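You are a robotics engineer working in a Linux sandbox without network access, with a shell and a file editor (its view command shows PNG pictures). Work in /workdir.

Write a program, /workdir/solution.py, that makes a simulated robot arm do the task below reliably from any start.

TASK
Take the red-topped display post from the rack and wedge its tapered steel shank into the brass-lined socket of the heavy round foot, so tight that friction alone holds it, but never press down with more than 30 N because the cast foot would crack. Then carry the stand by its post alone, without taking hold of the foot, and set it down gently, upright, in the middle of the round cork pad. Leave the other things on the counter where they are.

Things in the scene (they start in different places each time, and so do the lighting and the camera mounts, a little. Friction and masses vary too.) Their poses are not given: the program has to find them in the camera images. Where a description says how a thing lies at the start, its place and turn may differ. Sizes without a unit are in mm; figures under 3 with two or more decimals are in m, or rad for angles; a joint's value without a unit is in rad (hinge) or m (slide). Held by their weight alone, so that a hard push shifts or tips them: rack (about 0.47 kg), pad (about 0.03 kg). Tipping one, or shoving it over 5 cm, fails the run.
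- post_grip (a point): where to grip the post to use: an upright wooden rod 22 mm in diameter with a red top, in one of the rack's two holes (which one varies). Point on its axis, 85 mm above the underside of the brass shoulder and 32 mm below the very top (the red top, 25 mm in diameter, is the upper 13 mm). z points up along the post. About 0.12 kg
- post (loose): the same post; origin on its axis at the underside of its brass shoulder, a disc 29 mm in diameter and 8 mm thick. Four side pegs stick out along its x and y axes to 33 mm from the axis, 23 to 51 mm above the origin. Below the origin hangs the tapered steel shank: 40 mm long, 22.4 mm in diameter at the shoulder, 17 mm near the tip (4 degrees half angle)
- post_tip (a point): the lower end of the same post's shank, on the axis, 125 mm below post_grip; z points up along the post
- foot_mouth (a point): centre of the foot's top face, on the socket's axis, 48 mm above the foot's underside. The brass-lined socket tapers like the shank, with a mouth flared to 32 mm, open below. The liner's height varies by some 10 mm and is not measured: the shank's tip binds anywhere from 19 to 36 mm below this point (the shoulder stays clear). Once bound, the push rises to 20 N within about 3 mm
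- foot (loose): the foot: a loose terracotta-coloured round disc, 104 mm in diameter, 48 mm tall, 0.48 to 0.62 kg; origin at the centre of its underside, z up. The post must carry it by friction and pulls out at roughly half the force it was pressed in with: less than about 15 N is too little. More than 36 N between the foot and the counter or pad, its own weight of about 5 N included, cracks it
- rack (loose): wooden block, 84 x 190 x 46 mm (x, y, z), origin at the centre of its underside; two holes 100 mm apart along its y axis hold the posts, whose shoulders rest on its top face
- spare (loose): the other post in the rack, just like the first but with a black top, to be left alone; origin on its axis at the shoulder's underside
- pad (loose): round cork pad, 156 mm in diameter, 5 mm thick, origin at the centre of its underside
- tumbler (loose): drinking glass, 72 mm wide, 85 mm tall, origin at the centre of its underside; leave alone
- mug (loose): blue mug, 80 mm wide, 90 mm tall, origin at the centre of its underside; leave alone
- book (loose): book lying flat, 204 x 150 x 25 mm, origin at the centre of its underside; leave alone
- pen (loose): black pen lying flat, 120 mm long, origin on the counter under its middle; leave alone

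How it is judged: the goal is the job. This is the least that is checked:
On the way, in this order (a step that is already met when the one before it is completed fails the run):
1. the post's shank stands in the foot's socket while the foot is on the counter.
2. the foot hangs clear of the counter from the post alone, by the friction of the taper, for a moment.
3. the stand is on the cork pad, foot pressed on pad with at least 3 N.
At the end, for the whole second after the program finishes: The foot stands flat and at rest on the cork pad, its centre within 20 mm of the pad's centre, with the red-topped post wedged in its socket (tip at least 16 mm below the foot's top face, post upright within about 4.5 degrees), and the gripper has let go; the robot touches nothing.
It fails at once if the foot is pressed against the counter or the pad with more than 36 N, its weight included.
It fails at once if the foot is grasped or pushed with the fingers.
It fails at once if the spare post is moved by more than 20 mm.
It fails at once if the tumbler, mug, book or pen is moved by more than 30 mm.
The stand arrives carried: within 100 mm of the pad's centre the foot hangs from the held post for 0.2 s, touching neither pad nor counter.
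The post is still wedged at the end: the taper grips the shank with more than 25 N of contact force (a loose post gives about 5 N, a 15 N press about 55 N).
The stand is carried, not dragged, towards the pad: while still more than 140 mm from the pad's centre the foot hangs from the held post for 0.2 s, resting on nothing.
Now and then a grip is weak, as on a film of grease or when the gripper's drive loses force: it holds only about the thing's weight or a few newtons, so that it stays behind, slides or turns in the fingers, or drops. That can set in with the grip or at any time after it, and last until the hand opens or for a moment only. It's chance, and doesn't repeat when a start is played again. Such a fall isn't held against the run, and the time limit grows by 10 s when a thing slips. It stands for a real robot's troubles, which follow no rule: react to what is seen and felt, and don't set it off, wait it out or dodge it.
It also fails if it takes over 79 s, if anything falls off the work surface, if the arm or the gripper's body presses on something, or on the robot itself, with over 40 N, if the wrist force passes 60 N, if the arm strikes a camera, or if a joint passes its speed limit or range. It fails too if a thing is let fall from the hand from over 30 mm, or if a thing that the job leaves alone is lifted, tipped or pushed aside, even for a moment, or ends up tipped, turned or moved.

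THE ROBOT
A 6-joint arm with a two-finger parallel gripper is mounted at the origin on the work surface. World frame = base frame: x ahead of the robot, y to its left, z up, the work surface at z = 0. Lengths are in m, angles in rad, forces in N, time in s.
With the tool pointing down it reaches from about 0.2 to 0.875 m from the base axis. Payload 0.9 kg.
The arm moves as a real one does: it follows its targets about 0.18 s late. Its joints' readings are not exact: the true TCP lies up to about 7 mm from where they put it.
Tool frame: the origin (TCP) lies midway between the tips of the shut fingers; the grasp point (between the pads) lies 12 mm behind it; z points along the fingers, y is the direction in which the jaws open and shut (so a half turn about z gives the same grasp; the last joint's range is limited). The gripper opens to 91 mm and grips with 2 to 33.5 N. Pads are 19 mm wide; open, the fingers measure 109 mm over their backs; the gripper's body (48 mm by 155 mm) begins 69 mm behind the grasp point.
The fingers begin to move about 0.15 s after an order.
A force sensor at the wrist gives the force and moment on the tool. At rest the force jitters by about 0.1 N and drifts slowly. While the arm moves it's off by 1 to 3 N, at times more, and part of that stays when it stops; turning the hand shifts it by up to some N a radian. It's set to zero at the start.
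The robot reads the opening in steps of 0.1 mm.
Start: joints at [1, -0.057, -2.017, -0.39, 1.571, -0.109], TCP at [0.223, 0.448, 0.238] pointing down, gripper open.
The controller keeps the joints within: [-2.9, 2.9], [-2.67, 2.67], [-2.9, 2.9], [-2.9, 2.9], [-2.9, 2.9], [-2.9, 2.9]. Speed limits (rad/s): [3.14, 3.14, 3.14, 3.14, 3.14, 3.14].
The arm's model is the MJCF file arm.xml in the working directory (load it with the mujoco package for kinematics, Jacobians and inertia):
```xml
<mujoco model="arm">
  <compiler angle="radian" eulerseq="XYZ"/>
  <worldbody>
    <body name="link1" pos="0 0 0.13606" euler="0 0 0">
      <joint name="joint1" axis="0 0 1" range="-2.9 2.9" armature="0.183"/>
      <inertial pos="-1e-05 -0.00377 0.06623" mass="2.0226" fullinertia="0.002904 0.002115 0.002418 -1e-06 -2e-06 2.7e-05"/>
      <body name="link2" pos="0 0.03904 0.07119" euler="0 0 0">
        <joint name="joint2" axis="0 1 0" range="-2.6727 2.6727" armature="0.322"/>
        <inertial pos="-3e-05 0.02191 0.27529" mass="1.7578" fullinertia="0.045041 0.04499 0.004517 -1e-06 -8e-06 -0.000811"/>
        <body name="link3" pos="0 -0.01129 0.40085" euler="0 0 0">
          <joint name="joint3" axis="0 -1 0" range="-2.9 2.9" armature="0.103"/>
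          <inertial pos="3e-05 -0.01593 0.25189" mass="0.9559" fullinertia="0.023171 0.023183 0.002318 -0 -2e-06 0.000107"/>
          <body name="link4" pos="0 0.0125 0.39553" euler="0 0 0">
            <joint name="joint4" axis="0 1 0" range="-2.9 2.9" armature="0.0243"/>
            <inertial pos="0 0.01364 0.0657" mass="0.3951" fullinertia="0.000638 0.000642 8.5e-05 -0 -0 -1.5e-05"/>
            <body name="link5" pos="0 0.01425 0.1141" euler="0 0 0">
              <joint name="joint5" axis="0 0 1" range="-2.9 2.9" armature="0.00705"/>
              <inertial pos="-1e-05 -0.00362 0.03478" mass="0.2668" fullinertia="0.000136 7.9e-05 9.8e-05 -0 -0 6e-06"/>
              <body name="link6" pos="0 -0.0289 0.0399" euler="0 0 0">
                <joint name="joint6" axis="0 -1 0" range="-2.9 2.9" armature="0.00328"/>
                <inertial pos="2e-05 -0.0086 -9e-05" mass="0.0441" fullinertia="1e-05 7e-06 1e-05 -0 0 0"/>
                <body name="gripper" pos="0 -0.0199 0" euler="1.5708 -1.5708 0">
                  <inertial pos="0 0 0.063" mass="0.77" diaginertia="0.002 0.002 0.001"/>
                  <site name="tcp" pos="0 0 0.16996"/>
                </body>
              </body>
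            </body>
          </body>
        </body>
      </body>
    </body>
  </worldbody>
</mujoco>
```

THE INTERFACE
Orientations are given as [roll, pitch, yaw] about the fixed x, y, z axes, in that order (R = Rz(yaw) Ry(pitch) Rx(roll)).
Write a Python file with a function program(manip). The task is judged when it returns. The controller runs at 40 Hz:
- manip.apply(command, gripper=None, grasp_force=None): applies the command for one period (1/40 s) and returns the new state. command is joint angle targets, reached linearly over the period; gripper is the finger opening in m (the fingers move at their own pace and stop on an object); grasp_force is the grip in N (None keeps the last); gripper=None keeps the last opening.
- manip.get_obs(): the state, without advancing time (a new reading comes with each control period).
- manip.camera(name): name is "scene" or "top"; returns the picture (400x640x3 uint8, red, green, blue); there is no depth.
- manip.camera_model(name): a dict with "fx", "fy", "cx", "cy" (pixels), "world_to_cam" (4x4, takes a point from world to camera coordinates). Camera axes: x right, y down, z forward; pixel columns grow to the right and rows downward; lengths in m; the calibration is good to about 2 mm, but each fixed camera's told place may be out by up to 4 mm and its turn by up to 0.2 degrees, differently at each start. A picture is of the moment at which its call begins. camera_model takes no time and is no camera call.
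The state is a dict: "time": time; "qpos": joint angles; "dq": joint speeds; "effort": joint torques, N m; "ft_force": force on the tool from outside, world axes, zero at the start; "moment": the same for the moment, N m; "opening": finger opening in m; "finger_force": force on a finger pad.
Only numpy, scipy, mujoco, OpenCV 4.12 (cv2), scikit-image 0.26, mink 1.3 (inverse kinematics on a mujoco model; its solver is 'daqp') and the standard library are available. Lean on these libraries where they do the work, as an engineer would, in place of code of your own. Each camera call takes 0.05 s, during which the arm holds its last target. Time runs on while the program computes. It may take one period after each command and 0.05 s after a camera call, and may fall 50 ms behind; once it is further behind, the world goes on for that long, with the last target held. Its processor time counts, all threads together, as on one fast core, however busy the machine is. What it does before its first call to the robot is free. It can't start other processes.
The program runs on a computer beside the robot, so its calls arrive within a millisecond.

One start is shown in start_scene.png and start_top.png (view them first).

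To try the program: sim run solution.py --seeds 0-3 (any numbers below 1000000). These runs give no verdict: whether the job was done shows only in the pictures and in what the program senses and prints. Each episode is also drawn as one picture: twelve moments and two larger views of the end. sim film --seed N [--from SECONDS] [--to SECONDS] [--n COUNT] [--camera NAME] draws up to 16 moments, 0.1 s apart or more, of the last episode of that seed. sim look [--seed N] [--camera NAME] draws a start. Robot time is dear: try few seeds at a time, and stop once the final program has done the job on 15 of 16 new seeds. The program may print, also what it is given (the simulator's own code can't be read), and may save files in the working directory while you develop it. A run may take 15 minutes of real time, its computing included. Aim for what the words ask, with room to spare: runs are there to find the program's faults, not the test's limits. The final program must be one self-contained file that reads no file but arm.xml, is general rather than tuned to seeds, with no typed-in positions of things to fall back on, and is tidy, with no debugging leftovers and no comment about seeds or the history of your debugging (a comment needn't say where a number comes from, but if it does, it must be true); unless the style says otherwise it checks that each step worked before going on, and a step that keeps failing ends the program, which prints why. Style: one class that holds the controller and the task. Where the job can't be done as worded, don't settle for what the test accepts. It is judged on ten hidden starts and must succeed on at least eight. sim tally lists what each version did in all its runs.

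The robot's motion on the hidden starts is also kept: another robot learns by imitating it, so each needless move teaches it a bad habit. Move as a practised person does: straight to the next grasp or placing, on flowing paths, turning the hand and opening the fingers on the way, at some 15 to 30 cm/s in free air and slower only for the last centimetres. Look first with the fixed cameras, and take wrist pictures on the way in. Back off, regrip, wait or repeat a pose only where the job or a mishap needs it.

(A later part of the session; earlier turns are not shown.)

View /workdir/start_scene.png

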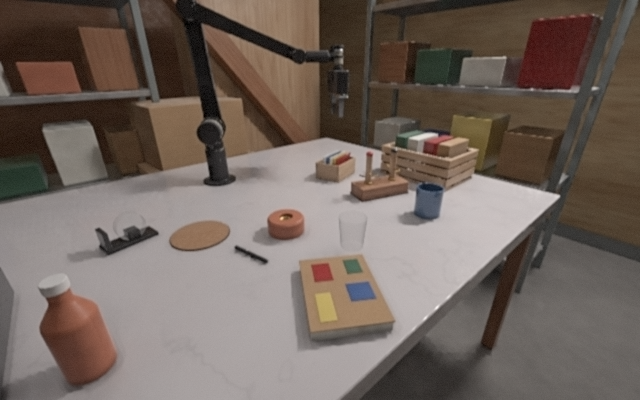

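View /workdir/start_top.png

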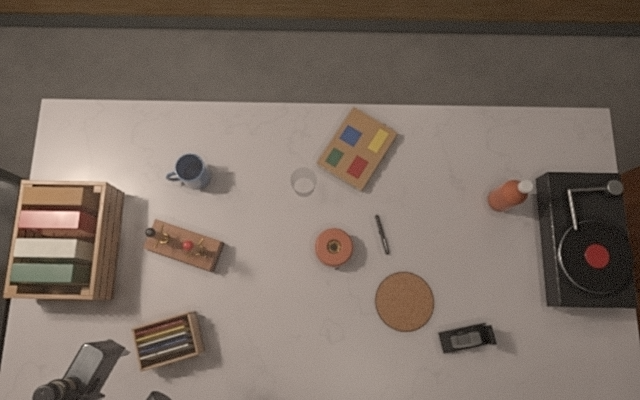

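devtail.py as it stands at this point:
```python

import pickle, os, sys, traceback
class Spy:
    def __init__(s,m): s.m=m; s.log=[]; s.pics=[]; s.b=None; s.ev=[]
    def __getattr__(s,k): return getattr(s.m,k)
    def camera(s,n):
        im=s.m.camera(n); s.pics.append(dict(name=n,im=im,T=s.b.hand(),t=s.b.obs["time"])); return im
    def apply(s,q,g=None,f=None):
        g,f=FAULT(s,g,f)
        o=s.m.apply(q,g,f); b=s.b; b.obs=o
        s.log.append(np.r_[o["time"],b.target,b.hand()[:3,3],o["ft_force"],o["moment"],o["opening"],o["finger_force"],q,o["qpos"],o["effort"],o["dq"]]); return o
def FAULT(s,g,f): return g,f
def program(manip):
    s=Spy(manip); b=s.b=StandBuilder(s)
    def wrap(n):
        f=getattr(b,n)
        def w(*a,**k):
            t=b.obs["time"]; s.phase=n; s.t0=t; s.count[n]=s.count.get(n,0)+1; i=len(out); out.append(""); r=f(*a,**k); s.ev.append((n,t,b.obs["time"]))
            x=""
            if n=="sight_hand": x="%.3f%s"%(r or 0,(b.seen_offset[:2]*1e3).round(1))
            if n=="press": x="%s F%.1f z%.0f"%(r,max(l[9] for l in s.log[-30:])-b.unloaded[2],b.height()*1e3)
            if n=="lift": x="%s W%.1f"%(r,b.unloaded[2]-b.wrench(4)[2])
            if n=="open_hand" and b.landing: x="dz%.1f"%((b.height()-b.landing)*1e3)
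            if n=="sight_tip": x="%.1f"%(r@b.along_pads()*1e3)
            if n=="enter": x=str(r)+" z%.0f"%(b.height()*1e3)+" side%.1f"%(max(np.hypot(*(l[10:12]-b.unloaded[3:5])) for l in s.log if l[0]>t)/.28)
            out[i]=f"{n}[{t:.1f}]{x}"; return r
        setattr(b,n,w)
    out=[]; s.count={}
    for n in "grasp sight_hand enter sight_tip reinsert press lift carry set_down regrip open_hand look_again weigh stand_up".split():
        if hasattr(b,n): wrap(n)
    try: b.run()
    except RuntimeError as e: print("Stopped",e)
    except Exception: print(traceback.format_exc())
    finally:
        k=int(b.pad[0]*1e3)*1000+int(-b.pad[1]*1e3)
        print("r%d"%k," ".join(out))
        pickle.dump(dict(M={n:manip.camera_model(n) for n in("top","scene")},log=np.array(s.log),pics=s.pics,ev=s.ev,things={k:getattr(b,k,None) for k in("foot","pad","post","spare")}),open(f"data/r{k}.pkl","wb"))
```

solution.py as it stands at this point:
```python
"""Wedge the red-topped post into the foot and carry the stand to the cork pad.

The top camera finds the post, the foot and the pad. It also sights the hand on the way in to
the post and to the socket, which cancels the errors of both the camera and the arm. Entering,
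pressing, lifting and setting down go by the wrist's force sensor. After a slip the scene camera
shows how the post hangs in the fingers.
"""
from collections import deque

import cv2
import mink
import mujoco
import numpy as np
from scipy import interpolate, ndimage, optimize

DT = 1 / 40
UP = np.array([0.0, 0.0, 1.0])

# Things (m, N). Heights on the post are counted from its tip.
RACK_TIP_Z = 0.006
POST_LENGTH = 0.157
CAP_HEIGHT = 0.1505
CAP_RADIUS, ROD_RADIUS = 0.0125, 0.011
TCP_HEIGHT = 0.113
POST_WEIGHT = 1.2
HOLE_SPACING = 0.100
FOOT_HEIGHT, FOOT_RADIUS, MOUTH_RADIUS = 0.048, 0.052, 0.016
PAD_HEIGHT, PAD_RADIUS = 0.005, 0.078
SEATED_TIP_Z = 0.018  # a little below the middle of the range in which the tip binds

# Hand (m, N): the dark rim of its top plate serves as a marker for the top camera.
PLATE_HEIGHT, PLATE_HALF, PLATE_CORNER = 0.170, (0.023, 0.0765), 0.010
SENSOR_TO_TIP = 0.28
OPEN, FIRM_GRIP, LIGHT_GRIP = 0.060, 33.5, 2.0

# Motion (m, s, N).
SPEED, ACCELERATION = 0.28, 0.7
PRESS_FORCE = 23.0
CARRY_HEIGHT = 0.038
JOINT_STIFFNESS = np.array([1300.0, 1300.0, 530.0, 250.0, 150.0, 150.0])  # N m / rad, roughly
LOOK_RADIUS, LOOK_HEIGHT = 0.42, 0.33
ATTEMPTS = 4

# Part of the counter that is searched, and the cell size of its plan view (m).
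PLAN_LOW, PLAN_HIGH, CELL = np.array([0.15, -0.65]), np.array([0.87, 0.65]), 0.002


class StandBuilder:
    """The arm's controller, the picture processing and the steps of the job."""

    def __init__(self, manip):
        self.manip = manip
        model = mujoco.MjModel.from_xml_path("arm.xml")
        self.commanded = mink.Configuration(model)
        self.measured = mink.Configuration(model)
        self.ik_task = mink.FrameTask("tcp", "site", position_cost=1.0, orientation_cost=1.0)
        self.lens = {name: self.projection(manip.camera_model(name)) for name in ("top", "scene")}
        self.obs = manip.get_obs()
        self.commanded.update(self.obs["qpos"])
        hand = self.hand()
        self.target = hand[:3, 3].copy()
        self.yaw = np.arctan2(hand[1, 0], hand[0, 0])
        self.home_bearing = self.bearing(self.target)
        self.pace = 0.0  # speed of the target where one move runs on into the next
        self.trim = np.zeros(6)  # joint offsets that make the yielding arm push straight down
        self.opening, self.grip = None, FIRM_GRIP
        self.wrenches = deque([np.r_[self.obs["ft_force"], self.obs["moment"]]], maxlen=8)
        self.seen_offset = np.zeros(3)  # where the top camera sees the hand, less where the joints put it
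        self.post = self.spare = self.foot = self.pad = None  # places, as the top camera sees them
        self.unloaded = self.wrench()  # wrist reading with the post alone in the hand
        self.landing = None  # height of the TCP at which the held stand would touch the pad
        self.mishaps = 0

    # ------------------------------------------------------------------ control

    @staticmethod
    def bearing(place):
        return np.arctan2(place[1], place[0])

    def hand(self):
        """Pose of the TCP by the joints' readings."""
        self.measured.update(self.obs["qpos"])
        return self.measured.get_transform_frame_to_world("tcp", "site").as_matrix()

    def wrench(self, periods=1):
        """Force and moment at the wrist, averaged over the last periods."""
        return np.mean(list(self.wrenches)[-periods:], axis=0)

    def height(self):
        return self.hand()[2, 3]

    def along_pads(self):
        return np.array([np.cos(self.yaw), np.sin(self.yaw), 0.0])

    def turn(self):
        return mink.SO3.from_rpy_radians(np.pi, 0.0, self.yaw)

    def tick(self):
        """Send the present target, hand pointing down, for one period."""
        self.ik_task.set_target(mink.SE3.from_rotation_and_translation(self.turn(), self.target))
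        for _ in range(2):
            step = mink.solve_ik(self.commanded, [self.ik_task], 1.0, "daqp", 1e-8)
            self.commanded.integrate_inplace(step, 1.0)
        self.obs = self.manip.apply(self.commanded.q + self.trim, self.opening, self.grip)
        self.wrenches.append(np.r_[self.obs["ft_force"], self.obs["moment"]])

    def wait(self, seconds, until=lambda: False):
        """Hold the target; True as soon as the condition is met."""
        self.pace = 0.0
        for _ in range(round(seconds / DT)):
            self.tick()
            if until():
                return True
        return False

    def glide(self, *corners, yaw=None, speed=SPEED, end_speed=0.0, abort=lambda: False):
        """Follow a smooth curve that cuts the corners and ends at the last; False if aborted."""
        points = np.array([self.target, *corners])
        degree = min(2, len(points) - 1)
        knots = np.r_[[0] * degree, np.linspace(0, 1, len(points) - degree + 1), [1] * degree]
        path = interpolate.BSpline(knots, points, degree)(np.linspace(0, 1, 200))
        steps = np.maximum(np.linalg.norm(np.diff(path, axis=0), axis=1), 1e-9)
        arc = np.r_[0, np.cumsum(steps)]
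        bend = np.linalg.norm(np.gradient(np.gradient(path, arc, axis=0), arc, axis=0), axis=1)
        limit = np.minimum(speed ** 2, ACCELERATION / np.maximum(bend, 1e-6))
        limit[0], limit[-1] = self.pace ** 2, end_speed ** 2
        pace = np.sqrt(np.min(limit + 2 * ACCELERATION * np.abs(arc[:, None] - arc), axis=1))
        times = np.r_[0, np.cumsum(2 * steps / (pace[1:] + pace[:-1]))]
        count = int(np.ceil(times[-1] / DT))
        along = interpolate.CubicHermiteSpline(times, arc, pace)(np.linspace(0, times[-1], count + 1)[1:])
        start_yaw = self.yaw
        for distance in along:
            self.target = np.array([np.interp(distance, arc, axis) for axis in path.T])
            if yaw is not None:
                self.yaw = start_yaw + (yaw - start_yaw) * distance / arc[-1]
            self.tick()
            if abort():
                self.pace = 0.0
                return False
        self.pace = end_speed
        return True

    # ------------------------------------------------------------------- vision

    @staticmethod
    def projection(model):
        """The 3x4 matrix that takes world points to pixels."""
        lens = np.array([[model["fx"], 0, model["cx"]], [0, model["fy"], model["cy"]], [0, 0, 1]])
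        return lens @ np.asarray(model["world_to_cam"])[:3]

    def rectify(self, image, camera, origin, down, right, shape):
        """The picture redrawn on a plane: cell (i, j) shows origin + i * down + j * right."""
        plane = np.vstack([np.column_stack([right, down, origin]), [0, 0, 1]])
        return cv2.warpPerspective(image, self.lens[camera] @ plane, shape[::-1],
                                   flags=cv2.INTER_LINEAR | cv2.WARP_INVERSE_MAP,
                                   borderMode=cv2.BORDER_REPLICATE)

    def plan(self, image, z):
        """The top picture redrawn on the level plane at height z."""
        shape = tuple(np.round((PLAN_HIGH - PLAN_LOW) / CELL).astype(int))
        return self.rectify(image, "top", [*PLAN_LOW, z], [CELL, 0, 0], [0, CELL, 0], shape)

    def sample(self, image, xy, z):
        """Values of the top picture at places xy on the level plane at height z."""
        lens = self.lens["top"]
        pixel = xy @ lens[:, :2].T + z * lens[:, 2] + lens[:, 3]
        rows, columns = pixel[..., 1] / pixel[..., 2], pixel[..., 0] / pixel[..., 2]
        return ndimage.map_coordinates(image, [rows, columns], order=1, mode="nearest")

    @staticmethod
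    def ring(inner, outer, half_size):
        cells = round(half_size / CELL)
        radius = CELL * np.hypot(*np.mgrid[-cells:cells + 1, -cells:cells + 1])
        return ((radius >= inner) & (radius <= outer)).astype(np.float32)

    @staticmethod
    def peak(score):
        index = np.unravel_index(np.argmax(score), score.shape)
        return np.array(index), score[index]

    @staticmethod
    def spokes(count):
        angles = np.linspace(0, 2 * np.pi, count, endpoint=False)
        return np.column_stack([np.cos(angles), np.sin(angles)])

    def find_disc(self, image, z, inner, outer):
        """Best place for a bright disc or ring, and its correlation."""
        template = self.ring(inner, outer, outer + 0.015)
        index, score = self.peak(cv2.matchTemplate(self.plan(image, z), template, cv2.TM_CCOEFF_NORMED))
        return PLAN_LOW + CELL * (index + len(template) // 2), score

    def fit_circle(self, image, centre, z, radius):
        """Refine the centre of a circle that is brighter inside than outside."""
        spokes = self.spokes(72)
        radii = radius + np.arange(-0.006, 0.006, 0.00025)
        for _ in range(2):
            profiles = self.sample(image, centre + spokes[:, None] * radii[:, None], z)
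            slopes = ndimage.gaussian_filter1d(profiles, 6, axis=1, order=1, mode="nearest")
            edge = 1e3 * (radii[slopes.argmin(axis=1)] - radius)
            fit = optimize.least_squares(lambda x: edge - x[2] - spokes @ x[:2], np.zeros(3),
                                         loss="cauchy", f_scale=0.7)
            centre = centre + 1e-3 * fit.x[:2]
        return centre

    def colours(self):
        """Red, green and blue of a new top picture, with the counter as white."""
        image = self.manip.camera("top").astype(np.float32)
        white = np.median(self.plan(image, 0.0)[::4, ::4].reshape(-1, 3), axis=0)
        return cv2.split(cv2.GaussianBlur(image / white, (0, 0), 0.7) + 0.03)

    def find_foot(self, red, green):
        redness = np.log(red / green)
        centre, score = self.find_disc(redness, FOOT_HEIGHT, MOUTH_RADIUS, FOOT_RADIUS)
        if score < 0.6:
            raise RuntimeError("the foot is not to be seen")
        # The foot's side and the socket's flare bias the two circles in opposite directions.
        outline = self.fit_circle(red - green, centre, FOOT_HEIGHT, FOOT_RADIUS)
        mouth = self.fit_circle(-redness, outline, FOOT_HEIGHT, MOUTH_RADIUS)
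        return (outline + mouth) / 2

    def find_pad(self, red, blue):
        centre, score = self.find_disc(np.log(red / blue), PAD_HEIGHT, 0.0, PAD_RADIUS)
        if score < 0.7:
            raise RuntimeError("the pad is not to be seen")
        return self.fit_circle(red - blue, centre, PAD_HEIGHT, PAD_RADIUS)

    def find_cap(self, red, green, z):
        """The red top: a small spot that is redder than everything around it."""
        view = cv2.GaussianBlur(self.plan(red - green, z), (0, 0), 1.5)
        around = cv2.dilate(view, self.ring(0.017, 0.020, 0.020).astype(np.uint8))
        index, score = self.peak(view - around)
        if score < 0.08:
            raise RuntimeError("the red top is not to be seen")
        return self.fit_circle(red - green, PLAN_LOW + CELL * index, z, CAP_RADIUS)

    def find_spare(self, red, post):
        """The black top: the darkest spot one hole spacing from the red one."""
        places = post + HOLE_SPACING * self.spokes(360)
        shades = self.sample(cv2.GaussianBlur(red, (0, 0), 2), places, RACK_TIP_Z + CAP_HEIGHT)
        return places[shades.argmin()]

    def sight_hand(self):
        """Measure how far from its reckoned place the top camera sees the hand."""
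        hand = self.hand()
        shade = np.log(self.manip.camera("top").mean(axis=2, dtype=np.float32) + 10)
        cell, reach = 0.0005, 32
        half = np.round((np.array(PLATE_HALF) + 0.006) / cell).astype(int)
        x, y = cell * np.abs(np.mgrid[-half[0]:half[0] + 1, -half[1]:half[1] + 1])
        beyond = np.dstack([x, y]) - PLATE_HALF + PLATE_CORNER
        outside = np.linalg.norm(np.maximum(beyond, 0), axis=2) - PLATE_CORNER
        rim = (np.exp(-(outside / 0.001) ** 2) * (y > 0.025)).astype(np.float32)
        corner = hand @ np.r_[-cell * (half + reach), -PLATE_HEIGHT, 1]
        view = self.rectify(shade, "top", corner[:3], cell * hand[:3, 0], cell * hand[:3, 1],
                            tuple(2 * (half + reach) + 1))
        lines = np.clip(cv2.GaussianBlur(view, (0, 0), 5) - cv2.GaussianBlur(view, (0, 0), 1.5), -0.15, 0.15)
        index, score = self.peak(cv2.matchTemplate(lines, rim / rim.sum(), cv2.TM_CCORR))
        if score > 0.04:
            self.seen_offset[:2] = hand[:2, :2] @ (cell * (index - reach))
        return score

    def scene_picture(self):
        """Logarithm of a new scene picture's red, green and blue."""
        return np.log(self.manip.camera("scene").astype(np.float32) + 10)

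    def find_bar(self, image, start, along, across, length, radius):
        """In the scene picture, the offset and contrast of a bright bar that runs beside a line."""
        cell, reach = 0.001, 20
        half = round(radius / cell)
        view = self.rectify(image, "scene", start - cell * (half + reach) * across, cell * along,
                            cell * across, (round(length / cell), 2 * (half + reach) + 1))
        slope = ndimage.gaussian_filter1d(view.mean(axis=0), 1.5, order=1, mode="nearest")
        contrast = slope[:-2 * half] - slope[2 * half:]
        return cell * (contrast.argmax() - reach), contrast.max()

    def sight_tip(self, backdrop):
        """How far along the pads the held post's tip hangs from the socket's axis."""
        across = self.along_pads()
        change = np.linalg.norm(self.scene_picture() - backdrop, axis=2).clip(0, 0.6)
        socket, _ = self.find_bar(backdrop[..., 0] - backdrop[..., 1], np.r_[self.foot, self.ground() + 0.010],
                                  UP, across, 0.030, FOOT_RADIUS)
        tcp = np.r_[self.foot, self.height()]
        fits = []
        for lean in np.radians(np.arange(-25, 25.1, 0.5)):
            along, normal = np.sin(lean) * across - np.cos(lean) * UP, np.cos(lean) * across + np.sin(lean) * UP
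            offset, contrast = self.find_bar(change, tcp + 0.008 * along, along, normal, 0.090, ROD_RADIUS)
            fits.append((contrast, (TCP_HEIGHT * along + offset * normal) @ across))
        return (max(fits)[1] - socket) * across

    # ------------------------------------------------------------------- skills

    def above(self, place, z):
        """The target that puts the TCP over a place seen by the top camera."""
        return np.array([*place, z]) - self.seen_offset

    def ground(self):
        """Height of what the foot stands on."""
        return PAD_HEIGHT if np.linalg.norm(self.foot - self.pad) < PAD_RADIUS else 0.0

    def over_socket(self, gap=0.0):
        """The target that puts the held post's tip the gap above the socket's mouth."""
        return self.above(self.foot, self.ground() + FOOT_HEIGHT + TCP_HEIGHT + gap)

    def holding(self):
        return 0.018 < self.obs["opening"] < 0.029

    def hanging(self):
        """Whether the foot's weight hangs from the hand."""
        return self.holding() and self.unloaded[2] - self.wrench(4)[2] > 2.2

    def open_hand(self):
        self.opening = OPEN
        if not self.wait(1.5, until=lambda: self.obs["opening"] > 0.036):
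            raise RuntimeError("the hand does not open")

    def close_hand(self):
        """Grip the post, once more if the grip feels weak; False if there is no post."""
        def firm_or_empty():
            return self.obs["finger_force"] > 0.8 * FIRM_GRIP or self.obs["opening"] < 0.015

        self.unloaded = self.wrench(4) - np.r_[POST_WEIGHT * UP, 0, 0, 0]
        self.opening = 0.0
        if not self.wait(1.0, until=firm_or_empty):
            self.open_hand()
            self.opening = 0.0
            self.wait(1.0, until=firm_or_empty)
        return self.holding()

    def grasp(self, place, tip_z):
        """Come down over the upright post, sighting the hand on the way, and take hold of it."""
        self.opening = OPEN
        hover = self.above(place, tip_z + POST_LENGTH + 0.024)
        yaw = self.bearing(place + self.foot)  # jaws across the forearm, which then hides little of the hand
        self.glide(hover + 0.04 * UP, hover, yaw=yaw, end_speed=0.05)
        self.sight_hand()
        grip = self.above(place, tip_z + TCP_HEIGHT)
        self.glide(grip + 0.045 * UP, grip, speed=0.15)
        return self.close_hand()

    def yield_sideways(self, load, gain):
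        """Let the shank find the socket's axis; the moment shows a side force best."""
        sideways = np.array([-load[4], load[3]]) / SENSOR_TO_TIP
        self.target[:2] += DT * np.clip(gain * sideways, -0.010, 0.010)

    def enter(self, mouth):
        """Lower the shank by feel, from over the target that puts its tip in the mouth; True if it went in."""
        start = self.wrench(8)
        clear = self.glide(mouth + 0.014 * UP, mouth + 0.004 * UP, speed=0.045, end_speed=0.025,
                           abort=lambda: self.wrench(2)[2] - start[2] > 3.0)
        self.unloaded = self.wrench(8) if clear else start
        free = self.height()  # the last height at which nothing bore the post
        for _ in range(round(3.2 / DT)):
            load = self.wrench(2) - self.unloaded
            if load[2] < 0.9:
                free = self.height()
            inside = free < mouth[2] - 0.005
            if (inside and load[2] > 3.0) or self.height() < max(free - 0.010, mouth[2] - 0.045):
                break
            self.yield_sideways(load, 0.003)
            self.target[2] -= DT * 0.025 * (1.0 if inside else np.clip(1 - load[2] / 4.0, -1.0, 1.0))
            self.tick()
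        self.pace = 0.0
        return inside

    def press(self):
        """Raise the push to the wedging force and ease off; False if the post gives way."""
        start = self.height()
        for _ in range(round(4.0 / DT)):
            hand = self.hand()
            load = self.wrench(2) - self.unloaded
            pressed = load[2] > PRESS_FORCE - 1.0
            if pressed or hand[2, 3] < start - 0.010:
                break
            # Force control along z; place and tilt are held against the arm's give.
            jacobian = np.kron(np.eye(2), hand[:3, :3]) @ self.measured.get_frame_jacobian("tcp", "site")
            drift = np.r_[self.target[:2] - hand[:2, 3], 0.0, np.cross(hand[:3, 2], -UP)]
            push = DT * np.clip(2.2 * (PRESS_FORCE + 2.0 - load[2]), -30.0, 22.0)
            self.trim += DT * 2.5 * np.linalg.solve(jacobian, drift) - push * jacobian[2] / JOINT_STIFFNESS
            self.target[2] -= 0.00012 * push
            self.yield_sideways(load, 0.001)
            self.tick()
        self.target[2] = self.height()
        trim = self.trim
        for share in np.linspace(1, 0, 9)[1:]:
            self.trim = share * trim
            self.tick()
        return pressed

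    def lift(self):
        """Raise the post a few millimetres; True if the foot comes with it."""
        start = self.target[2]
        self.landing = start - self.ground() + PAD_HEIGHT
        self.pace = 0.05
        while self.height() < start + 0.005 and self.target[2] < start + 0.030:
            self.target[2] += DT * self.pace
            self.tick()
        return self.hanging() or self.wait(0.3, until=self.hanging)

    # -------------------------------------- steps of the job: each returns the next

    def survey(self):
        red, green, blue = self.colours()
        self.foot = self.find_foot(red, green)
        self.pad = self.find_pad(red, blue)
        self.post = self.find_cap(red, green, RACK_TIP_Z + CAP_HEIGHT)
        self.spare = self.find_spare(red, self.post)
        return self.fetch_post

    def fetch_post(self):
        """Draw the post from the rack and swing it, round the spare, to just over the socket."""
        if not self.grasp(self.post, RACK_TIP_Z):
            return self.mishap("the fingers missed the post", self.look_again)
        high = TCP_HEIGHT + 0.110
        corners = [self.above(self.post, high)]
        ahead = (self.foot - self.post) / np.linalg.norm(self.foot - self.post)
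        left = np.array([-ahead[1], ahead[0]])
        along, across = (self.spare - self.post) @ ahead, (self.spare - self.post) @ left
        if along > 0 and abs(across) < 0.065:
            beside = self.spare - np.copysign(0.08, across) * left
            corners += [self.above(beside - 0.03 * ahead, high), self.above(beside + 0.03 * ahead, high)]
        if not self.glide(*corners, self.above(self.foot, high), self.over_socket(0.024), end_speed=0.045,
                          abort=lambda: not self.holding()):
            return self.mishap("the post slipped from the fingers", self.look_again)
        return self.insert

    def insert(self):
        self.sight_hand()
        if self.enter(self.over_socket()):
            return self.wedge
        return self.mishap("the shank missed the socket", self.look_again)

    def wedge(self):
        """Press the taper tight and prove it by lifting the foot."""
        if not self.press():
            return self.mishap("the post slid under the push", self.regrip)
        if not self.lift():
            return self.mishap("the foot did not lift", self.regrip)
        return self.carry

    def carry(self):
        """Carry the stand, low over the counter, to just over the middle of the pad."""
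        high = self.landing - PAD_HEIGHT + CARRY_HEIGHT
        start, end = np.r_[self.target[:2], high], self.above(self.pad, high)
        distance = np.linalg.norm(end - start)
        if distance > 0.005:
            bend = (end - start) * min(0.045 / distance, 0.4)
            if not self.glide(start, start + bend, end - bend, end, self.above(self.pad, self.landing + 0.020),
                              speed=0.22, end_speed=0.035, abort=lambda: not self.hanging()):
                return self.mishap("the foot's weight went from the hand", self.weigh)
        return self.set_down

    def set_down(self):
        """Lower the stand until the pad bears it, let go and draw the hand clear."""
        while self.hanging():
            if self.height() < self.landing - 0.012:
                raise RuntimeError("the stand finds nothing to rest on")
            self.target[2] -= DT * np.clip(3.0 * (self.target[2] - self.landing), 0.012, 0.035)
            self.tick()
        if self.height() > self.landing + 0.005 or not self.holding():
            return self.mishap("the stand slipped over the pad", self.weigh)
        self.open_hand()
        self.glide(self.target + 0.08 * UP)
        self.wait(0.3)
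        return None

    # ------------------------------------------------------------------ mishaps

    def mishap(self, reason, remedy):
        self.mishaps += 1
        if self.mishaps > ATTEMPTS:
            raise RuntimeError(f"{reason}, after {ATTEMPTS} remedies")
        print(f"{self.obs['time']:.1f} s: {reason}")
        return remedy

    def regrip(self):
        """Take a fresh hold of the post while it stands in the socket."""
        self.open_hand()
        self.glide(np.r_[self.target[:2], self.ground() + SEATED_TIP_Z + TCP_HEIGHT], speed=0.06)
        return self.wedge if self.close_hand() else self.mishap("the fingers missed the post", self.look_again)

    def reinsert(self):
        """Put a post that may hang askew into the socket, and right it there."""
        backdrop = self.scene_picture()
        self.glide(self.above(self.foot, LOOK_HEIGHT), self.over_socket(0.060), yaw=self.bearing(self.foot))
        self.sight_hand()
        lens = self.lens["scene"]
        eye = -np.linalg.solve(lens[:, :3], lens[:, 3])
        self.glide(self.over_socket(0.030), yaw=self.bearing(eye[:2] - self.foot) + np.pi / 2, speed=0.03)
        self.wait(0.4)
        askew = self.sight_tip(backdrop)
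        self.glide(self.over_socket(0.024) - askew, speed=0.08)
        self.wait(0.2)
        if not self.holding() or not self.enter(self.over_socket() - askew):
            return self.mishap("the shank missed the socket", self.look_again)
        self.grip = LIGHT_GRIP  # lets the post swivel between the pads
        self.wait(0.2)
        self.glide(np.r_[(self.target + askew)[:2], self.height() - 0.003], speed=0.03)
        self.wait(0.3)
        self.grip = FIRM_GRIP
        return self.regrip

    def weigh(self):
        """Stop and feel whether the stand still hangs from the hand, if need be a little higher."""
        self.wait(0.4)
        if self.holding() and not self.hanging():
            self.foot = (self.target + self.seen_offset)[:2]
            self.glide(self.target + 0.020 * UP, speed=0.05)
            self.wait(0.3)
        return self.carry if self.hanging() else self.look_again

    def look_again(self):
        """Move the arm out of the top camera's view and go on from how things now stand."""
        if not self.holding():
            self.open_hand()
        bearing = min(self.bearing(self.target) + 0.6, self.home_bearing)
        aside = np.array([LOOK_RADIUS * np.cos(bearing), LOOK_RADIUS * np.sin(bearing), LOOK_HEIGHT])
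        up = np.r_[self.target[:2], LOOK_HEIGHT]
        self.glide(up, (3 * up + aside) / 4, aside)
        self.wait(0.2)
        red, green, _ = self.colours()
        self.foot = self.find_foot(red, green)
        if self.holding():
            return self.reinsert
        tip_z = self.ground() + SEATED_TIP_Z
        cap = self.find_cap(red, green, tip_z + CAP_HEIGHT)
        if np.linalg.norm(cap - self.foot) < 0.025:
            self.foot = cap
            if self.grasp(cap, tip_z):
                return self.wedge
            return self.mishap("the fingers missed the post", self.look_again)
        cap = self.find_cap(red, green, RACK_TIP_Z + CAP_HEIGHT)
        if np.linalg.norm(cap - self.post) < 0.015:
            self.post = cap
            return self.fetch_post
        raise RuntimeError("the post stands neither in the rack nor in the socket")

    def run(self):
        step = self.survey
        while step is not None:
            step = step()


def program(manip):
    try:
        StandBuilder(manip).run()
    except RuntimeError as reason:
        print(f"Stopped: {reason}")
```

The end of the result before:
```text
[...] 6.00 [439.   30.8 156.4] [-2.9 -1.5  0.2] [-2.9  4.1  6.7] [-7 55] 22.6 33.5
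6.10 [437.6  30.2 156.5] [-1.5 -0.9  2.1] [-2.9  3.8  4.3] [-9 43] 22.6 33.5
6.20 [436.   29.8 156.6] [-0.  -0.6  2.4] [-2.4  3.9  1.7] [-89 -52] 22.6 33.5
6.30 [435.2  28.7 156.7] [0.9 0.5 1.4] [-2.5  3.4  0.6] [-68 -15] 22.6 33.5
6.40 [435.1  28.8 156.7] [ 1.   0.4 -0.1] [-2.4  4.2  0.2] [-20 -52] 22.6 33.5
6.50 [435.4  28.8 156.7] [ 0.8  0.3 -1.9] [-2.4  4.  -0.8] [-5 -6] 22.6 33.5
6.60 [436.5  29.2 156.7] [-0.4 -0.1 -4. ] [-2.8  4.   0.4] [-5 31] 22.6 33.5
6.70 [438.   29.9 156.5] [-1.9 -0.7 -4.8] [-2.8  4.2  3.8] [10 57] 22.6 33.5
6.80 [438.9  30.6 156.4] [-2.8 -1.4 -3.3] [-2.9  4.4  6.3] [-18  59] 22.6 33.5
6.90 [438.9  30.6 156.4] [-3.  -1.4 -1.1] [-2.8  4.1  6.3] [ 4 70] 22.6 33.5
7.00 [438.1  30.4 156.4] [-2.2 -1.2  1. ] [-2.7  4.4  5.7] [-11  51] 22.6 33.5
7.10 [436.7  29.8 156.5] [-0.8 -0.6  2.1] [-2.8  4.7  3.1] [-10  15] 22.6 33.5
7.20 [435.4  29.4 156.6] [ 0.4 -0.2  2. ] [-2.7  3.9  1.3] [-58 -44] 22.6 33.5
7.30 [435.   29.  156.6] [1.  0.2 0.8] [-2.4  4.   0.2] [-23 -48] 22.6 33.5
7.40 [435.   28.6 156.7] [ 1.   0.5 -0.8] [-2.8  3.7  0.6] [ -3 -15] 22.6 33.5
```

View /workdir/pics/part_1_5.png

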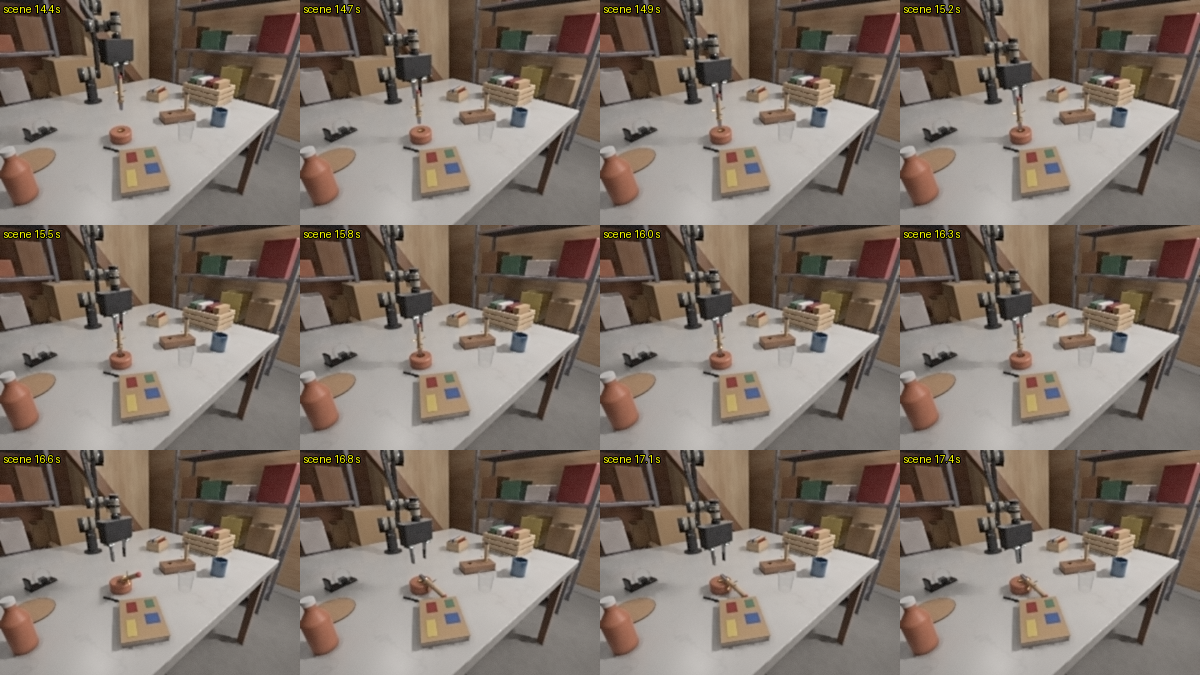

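```bash
cd /workdir; python3 - <<'E'
s=open("solution.py").read()
def rep(a,b):
    global s
    assert s.count(a)==1,a
    s=s.replace(a,b)
def between(a,b,new):
    global s
    i=s.index(a); j=s.index(b,i); s=s[:i]+new+s[j:]
rep(" After a slip the scene camera\nshows how the post hangs in the fingers.","")
rep("OPEN, FIRM_GRIP, LIGHT_GRIP = 0.060, 33.5, 2.0","OPEN, GRIP_FORCE = 0.060, 33.5")
rep("CAP_RADIUS, ROD_RADIUS = 0.0125, 0.011\n","CAP_RADIUS = 0.0125\n")
rep('''self.lens = {name: self.projection(manip.camera_model(name)) for name in ("top", "scene")}''','''self.lens = self.projection(manip.camera_model("top"))''')
rep("        self.opening, self.grip = None, FIRM_GRIP\n","        self.opening = None\n")
rep("self.opening, self.grip)","self.opening, GRIP_FORCE)")
rep("0.8 * FIRM_GRIP","0.8 * GRIP_FORCE")
rep("def rectify(self, image, camera, origin","def rectify(self, image, origin")
rep("self.lens[camera] @ plane","self.lens @ plane")
rep('self.rectify(image, "top", [*','self.rectify(image, [*')
rep('''        lens = self.lens["top"]
        pixel = xy @ lens[:, :2].T + z * lens[:, 2] + lens[:, 3]''','''        pixel = xy @ self.lens[:, :2].T + z * self.lens[:, 2] + self.lens[:, 3]''')
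rep('self.rectify(shade, "top", corner','self.rectify(shade, corner')
between("    def scene_picture","    # -------------------------------------------------------------------","")
between("    def along_pads","    def turn","")
between("        # The foot's side and","        return (outline",'''        # Seen at a slant, the outline takes in part of the foot's side and so lies below its top.
        outline = self.fit_circle(red - green, centre, FOOT_HEIGHT - 0.012, FOOT_RADIUS)
        mouth = self.fit_circle(-redness, outline, FOOT_HEIGHT - 0.002, MOUTH_RADIUS)
''')
rep("SEATED_TIP_Z = ","LEDGE_DEPTH = 0.014  # a tip that stops less deep than this rests on the mouth, not in the taper\nSEATED_TIP_Z = ")
rep("ATTEMPTS = 4\n","""ATTEMPTS = 4
# Where to try if the tip rests on the mouth: along the pads and across them (m).
PROBES = 0.001 * np.array([[4, 0], [2, 3.5], [-2, 3.5], [-4, 0], [-2, -3.5], [2, -3.5], [8, 0], [-8, 0]])
""")
between("    def enter","    def press",'''    def feel_down(self, ledge):
        """Lower the post until it is borne; returns the last height at which it hung free."""
        free = self.height()
        lowest = self.over_socket(-0.045)[2]
        while self.target[2] > lowest - 0.010:
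            load = self.wrench(2) - self.unloaded
            if load[2] < 0.9:
                free = self.height()
            force, give = (3.0, 0.008) if free < ledge else (2.0, 0.003)
            if load[2] > force or self.height() < max(free - give, lowest):
                break
            self.yield_sideways(load, 0.003)
            self.target[2] -= DT * 0.025
            self.tick()
        self.pace = 0.0
        return free

    def enter(self):
        """Lower the shank into the socket, probing round about if need be; True if it went in."""
        mouth = self.over_socket()
        start = self.wrench(8)
        clear = self.glide(mouth + 0.014 * UP, mouth + 0.004 * UP, speed=0.045, end_speed=0.025,
                           abort=lambda: self.wrench(2)[2] - start[2] > 2.5)
        self.unloaded = self.wrench(8) if clear else start
        ledge = mouth[2] - LEDGE_DEPTH
        free = self.feel_down(ledge)
        for probe in PROBES:
            if free < ledge:
                break
            ledge = min(ledge, self.height() - 0.008)
            self.target[2] = self.height()
            aside = np.r_[mouth[:2] + self.turn().as_matrix()[:2, :2] @ probe, free + 0.005]
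            self.glide(np.r_[self.target[:2], aside[2]], aside, speed=0.04)
            self.wait(0.2)
            if np.linalg.norm((self.wrench(4) - self.unloaded)[3:5]) > 1.5 * SENSOR_TO_TIP and free < mouth[2]:
                # Walls already hold the shank: it is in, and hangs lower in the fingers than reckoned.
                self.target[:2] = mouth[:2]
                ledge = np.inf
            free = self.feel_down(ledge)
        return free < ledge

''')
between("    def insert","    def wedge",'''    def insert(self):
        self.sight_hand()
        if not self.enter():
            return self.mishap("the shank missed the socket", self.look_again)
        if self.wrench(2)[2] - self.unloaded[2] < 3.0:
            return self.mishap("the post slid as it entered", self.regrip)
        return self.wedge

''')
between("    def reinsert","    def weigh","")
rep("            return self.reinsert\n",'''            self.glide(self.above(self.foot, LOOK_HEIGHT), self.over_socket(0.030),
                       yaw=self.bearing(self.foot), end_speed=0.045)
            return self.insert
''')
rep("if self.height() < self.landing - 0.012:","if self.height() < TCP_HEIGHT - 0.005:")
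between("    def weigh","    def look_again",'''    def weigh(self):
        """Stop and feel whether the stand still hangs from the hand, if need be a little higher."""
        self.wait(0.4)
        if self.holding() and not self.hanging():
            self.glide(self.target + 0.030 * UP, speed=0.05)
            self.wait(0.3)
        if not self.hanging():
            return self.look_again
        self.landing += 0.012  # the post may have slid until its top caught on the pads
        return self.carry

''')
rep("self.height() < start + 0.005 and","self.height() < start + 0.007 and")
open("solution.py","w").write(s)
s=open("devtail.py").read()
i=s.index('            if n=="sight_tip"'); j=s.index("            out[i]=")
s=s[:i]+'''            if n=="enter":
                L=np.array([l for l in s.log if l[0]>t]); z=L[-1,6]; W=L[(L[:,6]>z+.004)&(L[:,6]<z+.009)]; m=W[:,10:12].mean(0)-b.unloaded[3:5]; R=b.turn().as_matrix()[:2,:2]
                x="%s z%.0f F%s moved%s"%(r,z*1e3,(R.T@np.array([-m[1],m[0]])/.28).round(2),(R.T@(b.target-b.over_socket())[:2]*1e3).round(1))
            if n=="feel_down": x="%.0f"%(r*1e3)
'''+s[j:]
s=s.replace("enter sight_tip reinsert","enter feel_down insert")
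s=s.replace('        print("r%d"%k,','        L=np.array(s.log); H=L[(L[:,13]<.026)&(L[:,13]>.02)&(L[:,14]>1)&(L[:,14]<30),0]\n        if len(H)>4: print("weak drive",H[0],H[-1],len(H))\n        print("r%d"%k,')
open("devtail.py","w").write(s)
E
cat solution.py devtail.py > dev.py; sim run dev.py --seeds 11-16
```

```text
seed 11: ran (14.17 s)
  peaks (forces smoothed over 0.04 s; joint_speed as a share of its limit): {'wrist_N': 20.85, 'joint_speed': 0.16}
  printed:
    r512404 grasp[0.0] sight_hand[1.4]0.089[-7.3  4.4] insert[4.6] sight_hand[4.6]0.095[-4.1  5.6] enter[4.6]True z132 F[0.07 0.01] moved[ 0.2 -0. ] feel_down[5.1]135 press[6.7]True F22.2 z128 lift[7.9]True W6.3 carry[8.3] set_down[10.3] open_hand[11.6]dz-1.1
seed 12: ran (13.42 s)
  peaks (forces smoothed over 0.04 s; joint_speed as a share of its limit): {'wrist_N': 21.07, 'joint_speed': 0.18}
  printed:
    r410174 grasp[0.0] sight_hand[1.8]0.105[-2.4  6.1] insert[4.4] sight_hand[4.4]0.112[-1.3  6.9] enter[4.4]True z136 F[-0.17 -0.02] moved[-0.4 -0. ] feel_down[5.0]140 press[6.3]True F22.9 z133 lift[7.5]True W6.7 carry[8.0] set_down[9.7] open_hand[10.8]dz-1.4
seed 13: ran (14.3 s)
  peaks (forces smoothed over 0.04 s; joint_speed as a share of its limit): {'wrist_N': 21.53, 'joint_speed': 0.16}
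  printed:
    r539319 grasp[0.0] sight_hand[1.4]0.081[-0.2  8.5] insert[4.1] sight_hand[4.1]0.103[2.  7.2] enter[4.1]True z132 F[0.07 0.28] moved[0.1 0.3] feel_down[4.7]136 press[6.2]True F23.2 z129 lift[7.7]True W5.7 carry[8.1] set_down[10.5] open_hand[11.7]dz-1.5
seed 14: ran (13.97 s)
  peaks (forces smoothed over 0.04 s; joint_speed as a share of its limit): {'wrist_N': 21.04, 'joint_speed': 0.17}
  printed:
    r508265 grasp[0.0] sight_hand[1.8]0.110[-1.4  7.9] insert[4.3] sight_hand[4.3]0.101[0.3 8.4] enter[4.3]True z128 F[ 0.16 -0.25] moved[ 0.3 -0.5] feel_down[4.9]131 press[6.6]True F22.1 z125 lift[7.8]True W5.5 carry[8.3] set_down[10.2] open_hand[11.4]dz-0.6
seed 15: ran (13.92 s)
  peaks (forces smoothed over 0.04 s; joint_speed as a share of its limit): {'wrist_N': 20.99, 'joint_speed': 0.16}
  printed:
    r623320 grasp[0.0] sight_hand[1.4]0.072[-3.4  5.8] insert[4.8] sight_hand[4.8]0.101[1.7 5.6] enter[4.8]True z130 F[-0.04 -0.31] moved[-0.  -0.6] feel_down[5.3]133 press[7.0]True F22.2 z127 lift[8.2]True W5.7 carry[8.7] set_down[10.1] open_hand[11.3]dz-1.1
seed 16: ran (14.92 s)
  peaks (forces smoothed over 0.04 s; joint_speed as a share of its limit): {'wrist_N': 21.34, 'joint_speed': 0.19}
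  printed:
    r469420 grasp[0.0] sight_hand[1.9]0.092[-4.8  0.9] insert[4.9] sight_hand[4.9]0.106[-3.4  1.9] enter[4.9]True z129 F[ 0.11 -1.19] moved[ 0.2 -2.2] feel_down[5.4]132 press[7.0]True F22.6 z126 lift[8.4]True W6.5 carry[8.8] set_down[11.1] open_hand[12.3]dz-1.5
seed 11 drawn, picture: /workdir/pics/film_45_11.png
seed 12 drawn, picture: /workdir/pics/film_45_12.png
seed 13 drawn, picture: /workdir/pics/film_45_13.png
seed 14 drawn, picture: /workdir/pics/film_45_14.png
seed 15 drawn, picture: /workdir/pics/film_45_15.png
seed 16 drawn, picture: /workdir/pics/film_45_16.png
6 run
```

```bash
cd /workdir; cat > faults.py <<'E'
_ins=StandBuilder.insert
def ins(b):
    p=PLAN[round(-b.pad[1]*100)]
    if p[0]=="shift": b.foot=b.foot+1e-3*b.turn().as_matrix()[:2,:2]@p[1]
    return _ins(b)
StandBuilder.insert=ins
def FAULT(s,g,f):
    b=s.b; t=b.obs["time"]; st=s.__dict__.setdefault("st",dict(on=None,done=False))
    mode,phase,delay=PLAN[round(-b.pad[1]*100)]
    if mode=="shift": return g,f
    if st["on"] is None and s.count.get(phase):
        st.setdefault("t",t)
        if t>=st["t"]+delay: st["on"]=t
    if st["on"] is not None and not st["done"]:
        if mode=="weak":
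            f=2.
            if g>.03: st["done"]=True
        if mode=="blip" and t<st["on"]+.15: f=2.
        if mode=="slide" and t<st["on"]+.5: g=.0246
        if mode=="drop" and t<st["on"]+.7: g=max(g,.028)
    return g,f
E
cat solution.py devtail.py faults.py > dev.py; echo 'PLAN={45:("weak","carry",1.0),31:("blip","carry",1.1),17:("slide","grasp",3.9),30:("shift",(0,-5.5),0),40:("shift",(-6,1),0),32:("weak","lift",0)}' >> dev.py; sim run dev.py --seeds 5-6; sim run dev.py --seeds 11-13;  sim run dev.py --seeds 8-8
```

```text
seed 5: ran (26.0 s)
  peaks (forces smoothed over 0.04 s; joint_speed as a share of its limit): {'wrist_N': 21.48, 'joint_speed': 0.2}
  printed:
    9.4 s: the foot's weight went from the hand
    17.4 s: the post slid under the push
    weak drive 9.325 17.475 323
    r472449 grasp[0.0] sight_hand[2.0]0.108[-0.8  3.4] insert[4.5] sight_hand[4.5]0.098[-0.8  3.9] enter[4.5]True z132 F[ 0.09 -0.06] moved[ 0.2 -0.2] feel_down[5.0]135 press[6.6]True F22.8 z128 lift[7.8]True W6.4 carry[8.3] weigh[9.4] look_again[10.8] insert[14.9] sight_hand[14.9]0.104[0.8 4.4] enter[14.9]True z140 F[0.08 0.11] moved[0.  0.1] feel_down[15.6]143 press[16.8]False F5.6 z126 regrip[17.4] open_hand[17.4]dz-6.4 press[18.3]True F22.4 z128 lift[19.8]True W5.9 carry[20.2] set_down[22.2] open_hand[23.4]dz-1.0
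seed 6: ran (25.02 s)
  peaks (forces smoothed over 0.04 s; joint_speed as a share of its limit): {'wrist_N': 21.05, 'joint_speed': 0.2}
  printed:
    9.6 s: the foot's weight went from the hand
    weak drive 9.45 9.6 7
    r574306 grasp[0.0] sight_hand[1.8]0.091[-1.   3.4] insert[4.3] sight_hand[4.3]0.091[0.2 3. ] enter[4.3]True z129 F[-0.05 -0.05] moved[-0.1 -0.1] feel_down[4.8]132 press[6.5]True F22.6 z126 lift[7.9]True W5.9 carry[8.3] weigh[9.6] look_again[10.9] insert[15.2] sight_hand[15.2]0.092[2.  3.5] enter[15.2]True z144 F[-0.03  0.37] moved[1.8 4.3] feel_down[15.9]166 feel_down[16.8]166 feel_down[17.6]147 press[18.9]True F22.5 z139 lift[20.2]True W5.5 carry[20.6] set_down[21.3] open_hand[22.4]dz0.2
seed 5 drawn, picture: /workdir/pics/film_47_5.png
seed 6 drawn, picture: /workdir/pics/film_47_6.png
2 run
seed 11: ran (15.47 s)
  peaks (forces smoothed over 0.04 s; joint_speed as a share of its limit): {'wrist_N': 22.42, 'joint_speed': 0.16}
  printed:
    r512404 grasp[0.0] sight_hand[1.4]0.089[-7.3  4.4] insert[4.6] sight_hand[4.6]0.095[-4.1  5.6] enter[4.6]True z132 F[ 0.21 -0.24] moved[ 4.5 -0.6] feel_down[5.2]156 feel_down[6.2]135 press[7.6]True F23.6 z129 lift[9.2]True W6.3 carry[9.7] set_down[11.7] open_hand[12.9]dz-1.1
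seed 12: ran (70.8 s)
  peaks (forces smoothed over 0.04 s; joint_speed as a share of its limit): {'wrist_N': 6.49, 'joint_speed': 0.21}
  printed:
    13.8 s: the shank missed the socket
    27.7 s: the shank missed the socket
    41.6 s: the shank missed the socket
    55.5 s: the shank missed the socket
    Stopped the shank missed the socket, after 4 remedies
    weak drive 4.075 4.575 13
    r410174 grasp[0.0] sight_hand[1.8]0.105[-2.4  6.1] insert[4.4] sight_hand[4.4]0.112[-1.3  6.9] enter[4.4]False z149 F[-0.1  -0.72] moved[-7.2 -1.7] feel_down[5.0]170 feel_down[5.5]170 feel_down[6.4]172 feel_down[7.4]170 feel_down[8.3]171 feel_down[9.3]150 feel_down[11.0]150 feel_down[12.1]150 feel_down[13.3]151 look_again[13.8] insert[18.4] sight_hand[18.4]0.113[-1.1  7. ] enter[18.4]False z149 F[-0.09 -0.59] moved[-7.3 -1.7] feel_down[19.0]170 feel_down[19.6]170 feel_down[20.5]171 feel_down[21.4]170 feel_down[22.3]170 feel_down[23.2]150 feel_down[25.0]150 feel_down[26.1]150 feel_down[27.2]150 look_again[27.7] insert[32.3] sight_hand[32.3]0.113[-1.  7.] enter[32.3]False z149 F[-0.14 -0.54] moved[-7.3 -1.7] feel_down[33.0]170 feel_down[33.5]170 feel_down[34.4]171 feel_down[35.3]170 feel_down[36.2]170 feel_down[37.1]150 feel_down[38.9]151 feel_down[40.0]150 feel_down[41.2]150 look_again[41.6] insert[46.2] sight_hand[46.2]0.111[-1.  7.] enter[46.2]False z149 F[-0.02 -0.53] moved[-7.2 -1.7] feel_down[46.9]170 feel_down[47.4]170 feel_down[48.3]171 feel_down[49.2]170 feel_down[50.1]170 feel_down[51.0]150 feel_down[52.8]149 feel_down[53.9]150 feel_down[55.0]150 look_again[55.5]  sight_hand[60.0]0.109[-0.9  7. ] enter[60.0]False z149 F[-0.08 -0.55] moved[-7.3 -1.7] feel_down[60.7]170 feel_down[61.2]170 feel_down[62.1]171 feel_down[63.0]171 feel_down[64.0]170 feel_down[64.9]151 feel_down[66.7]151 feel_down[67.8]150 feel_down[69.0]150
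seed 13: ran (22.47 s)
  peaks (forces smoothed over 0.04 s; joint_speed as a share of its limit): {'wrist_N': 21.53, 'joint_speed': 0.22}
  printed:
    8.4 s: the foot's weight went from the hand
    weak drive 7.7 9.2 36
    r539319 grasp[0.0] sight_hand[1.4]0.081[-0.2  8.5] insert[4.1] sight_hand[4.1]0.103[2.  7.2] enter[4.1]True z132 F[0.07 0.28] moved[0.1 0.3] feel_down[4.7]136 press[6.2]True F23.2 z129 lift[7.7]True W2.6 carry[8.1] weigh[8.4] look_again[8.8] open_hand[8.8]dz36.9 grasp[11.7] sight_hand[13.2]0.111[2.1 7.1] press[14.4]True F22.9 z131 lift[15.9]True W5.7 carry[16.4] set_down[18.7] open_hand[19.9]dz-0.8
seed 11 drawn, picture: /workdir/pics/film_50_11.png
seed 12 drawn, picture: /workdir/pics/film_50_12.png
seed 13 drawn, picture: /workdir/pics/film_50_13.png
3 run
seed 8: ran (16.02 s)
  peaks (forces smoothed over 0.04 s; joint_speed as a share of its limit): {'wrist_N': 21.55, 'joint_speed': 0.18}
  printed:
    r481296 grasp[0.0] sight_hand[1.6]0.099[-3.5  3.9] insert[4.6] sight_hand[4.6]0.104[-0.8  1.8] enter[4.6]True z134 F[-0.08  0.29] moved[1.9 4. ] feel_down[5.2]157 feel_down[6.2]157 feel_down[7.1]136 press[8.4]True F22.9 z130 lift[9.8]True W5.5 carry[10.3] set_down[12.2] open_hand[13.4]dz-1.7
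seed 8 drawn, picture: /workdir/pics/film_51_8.png
1 run
```

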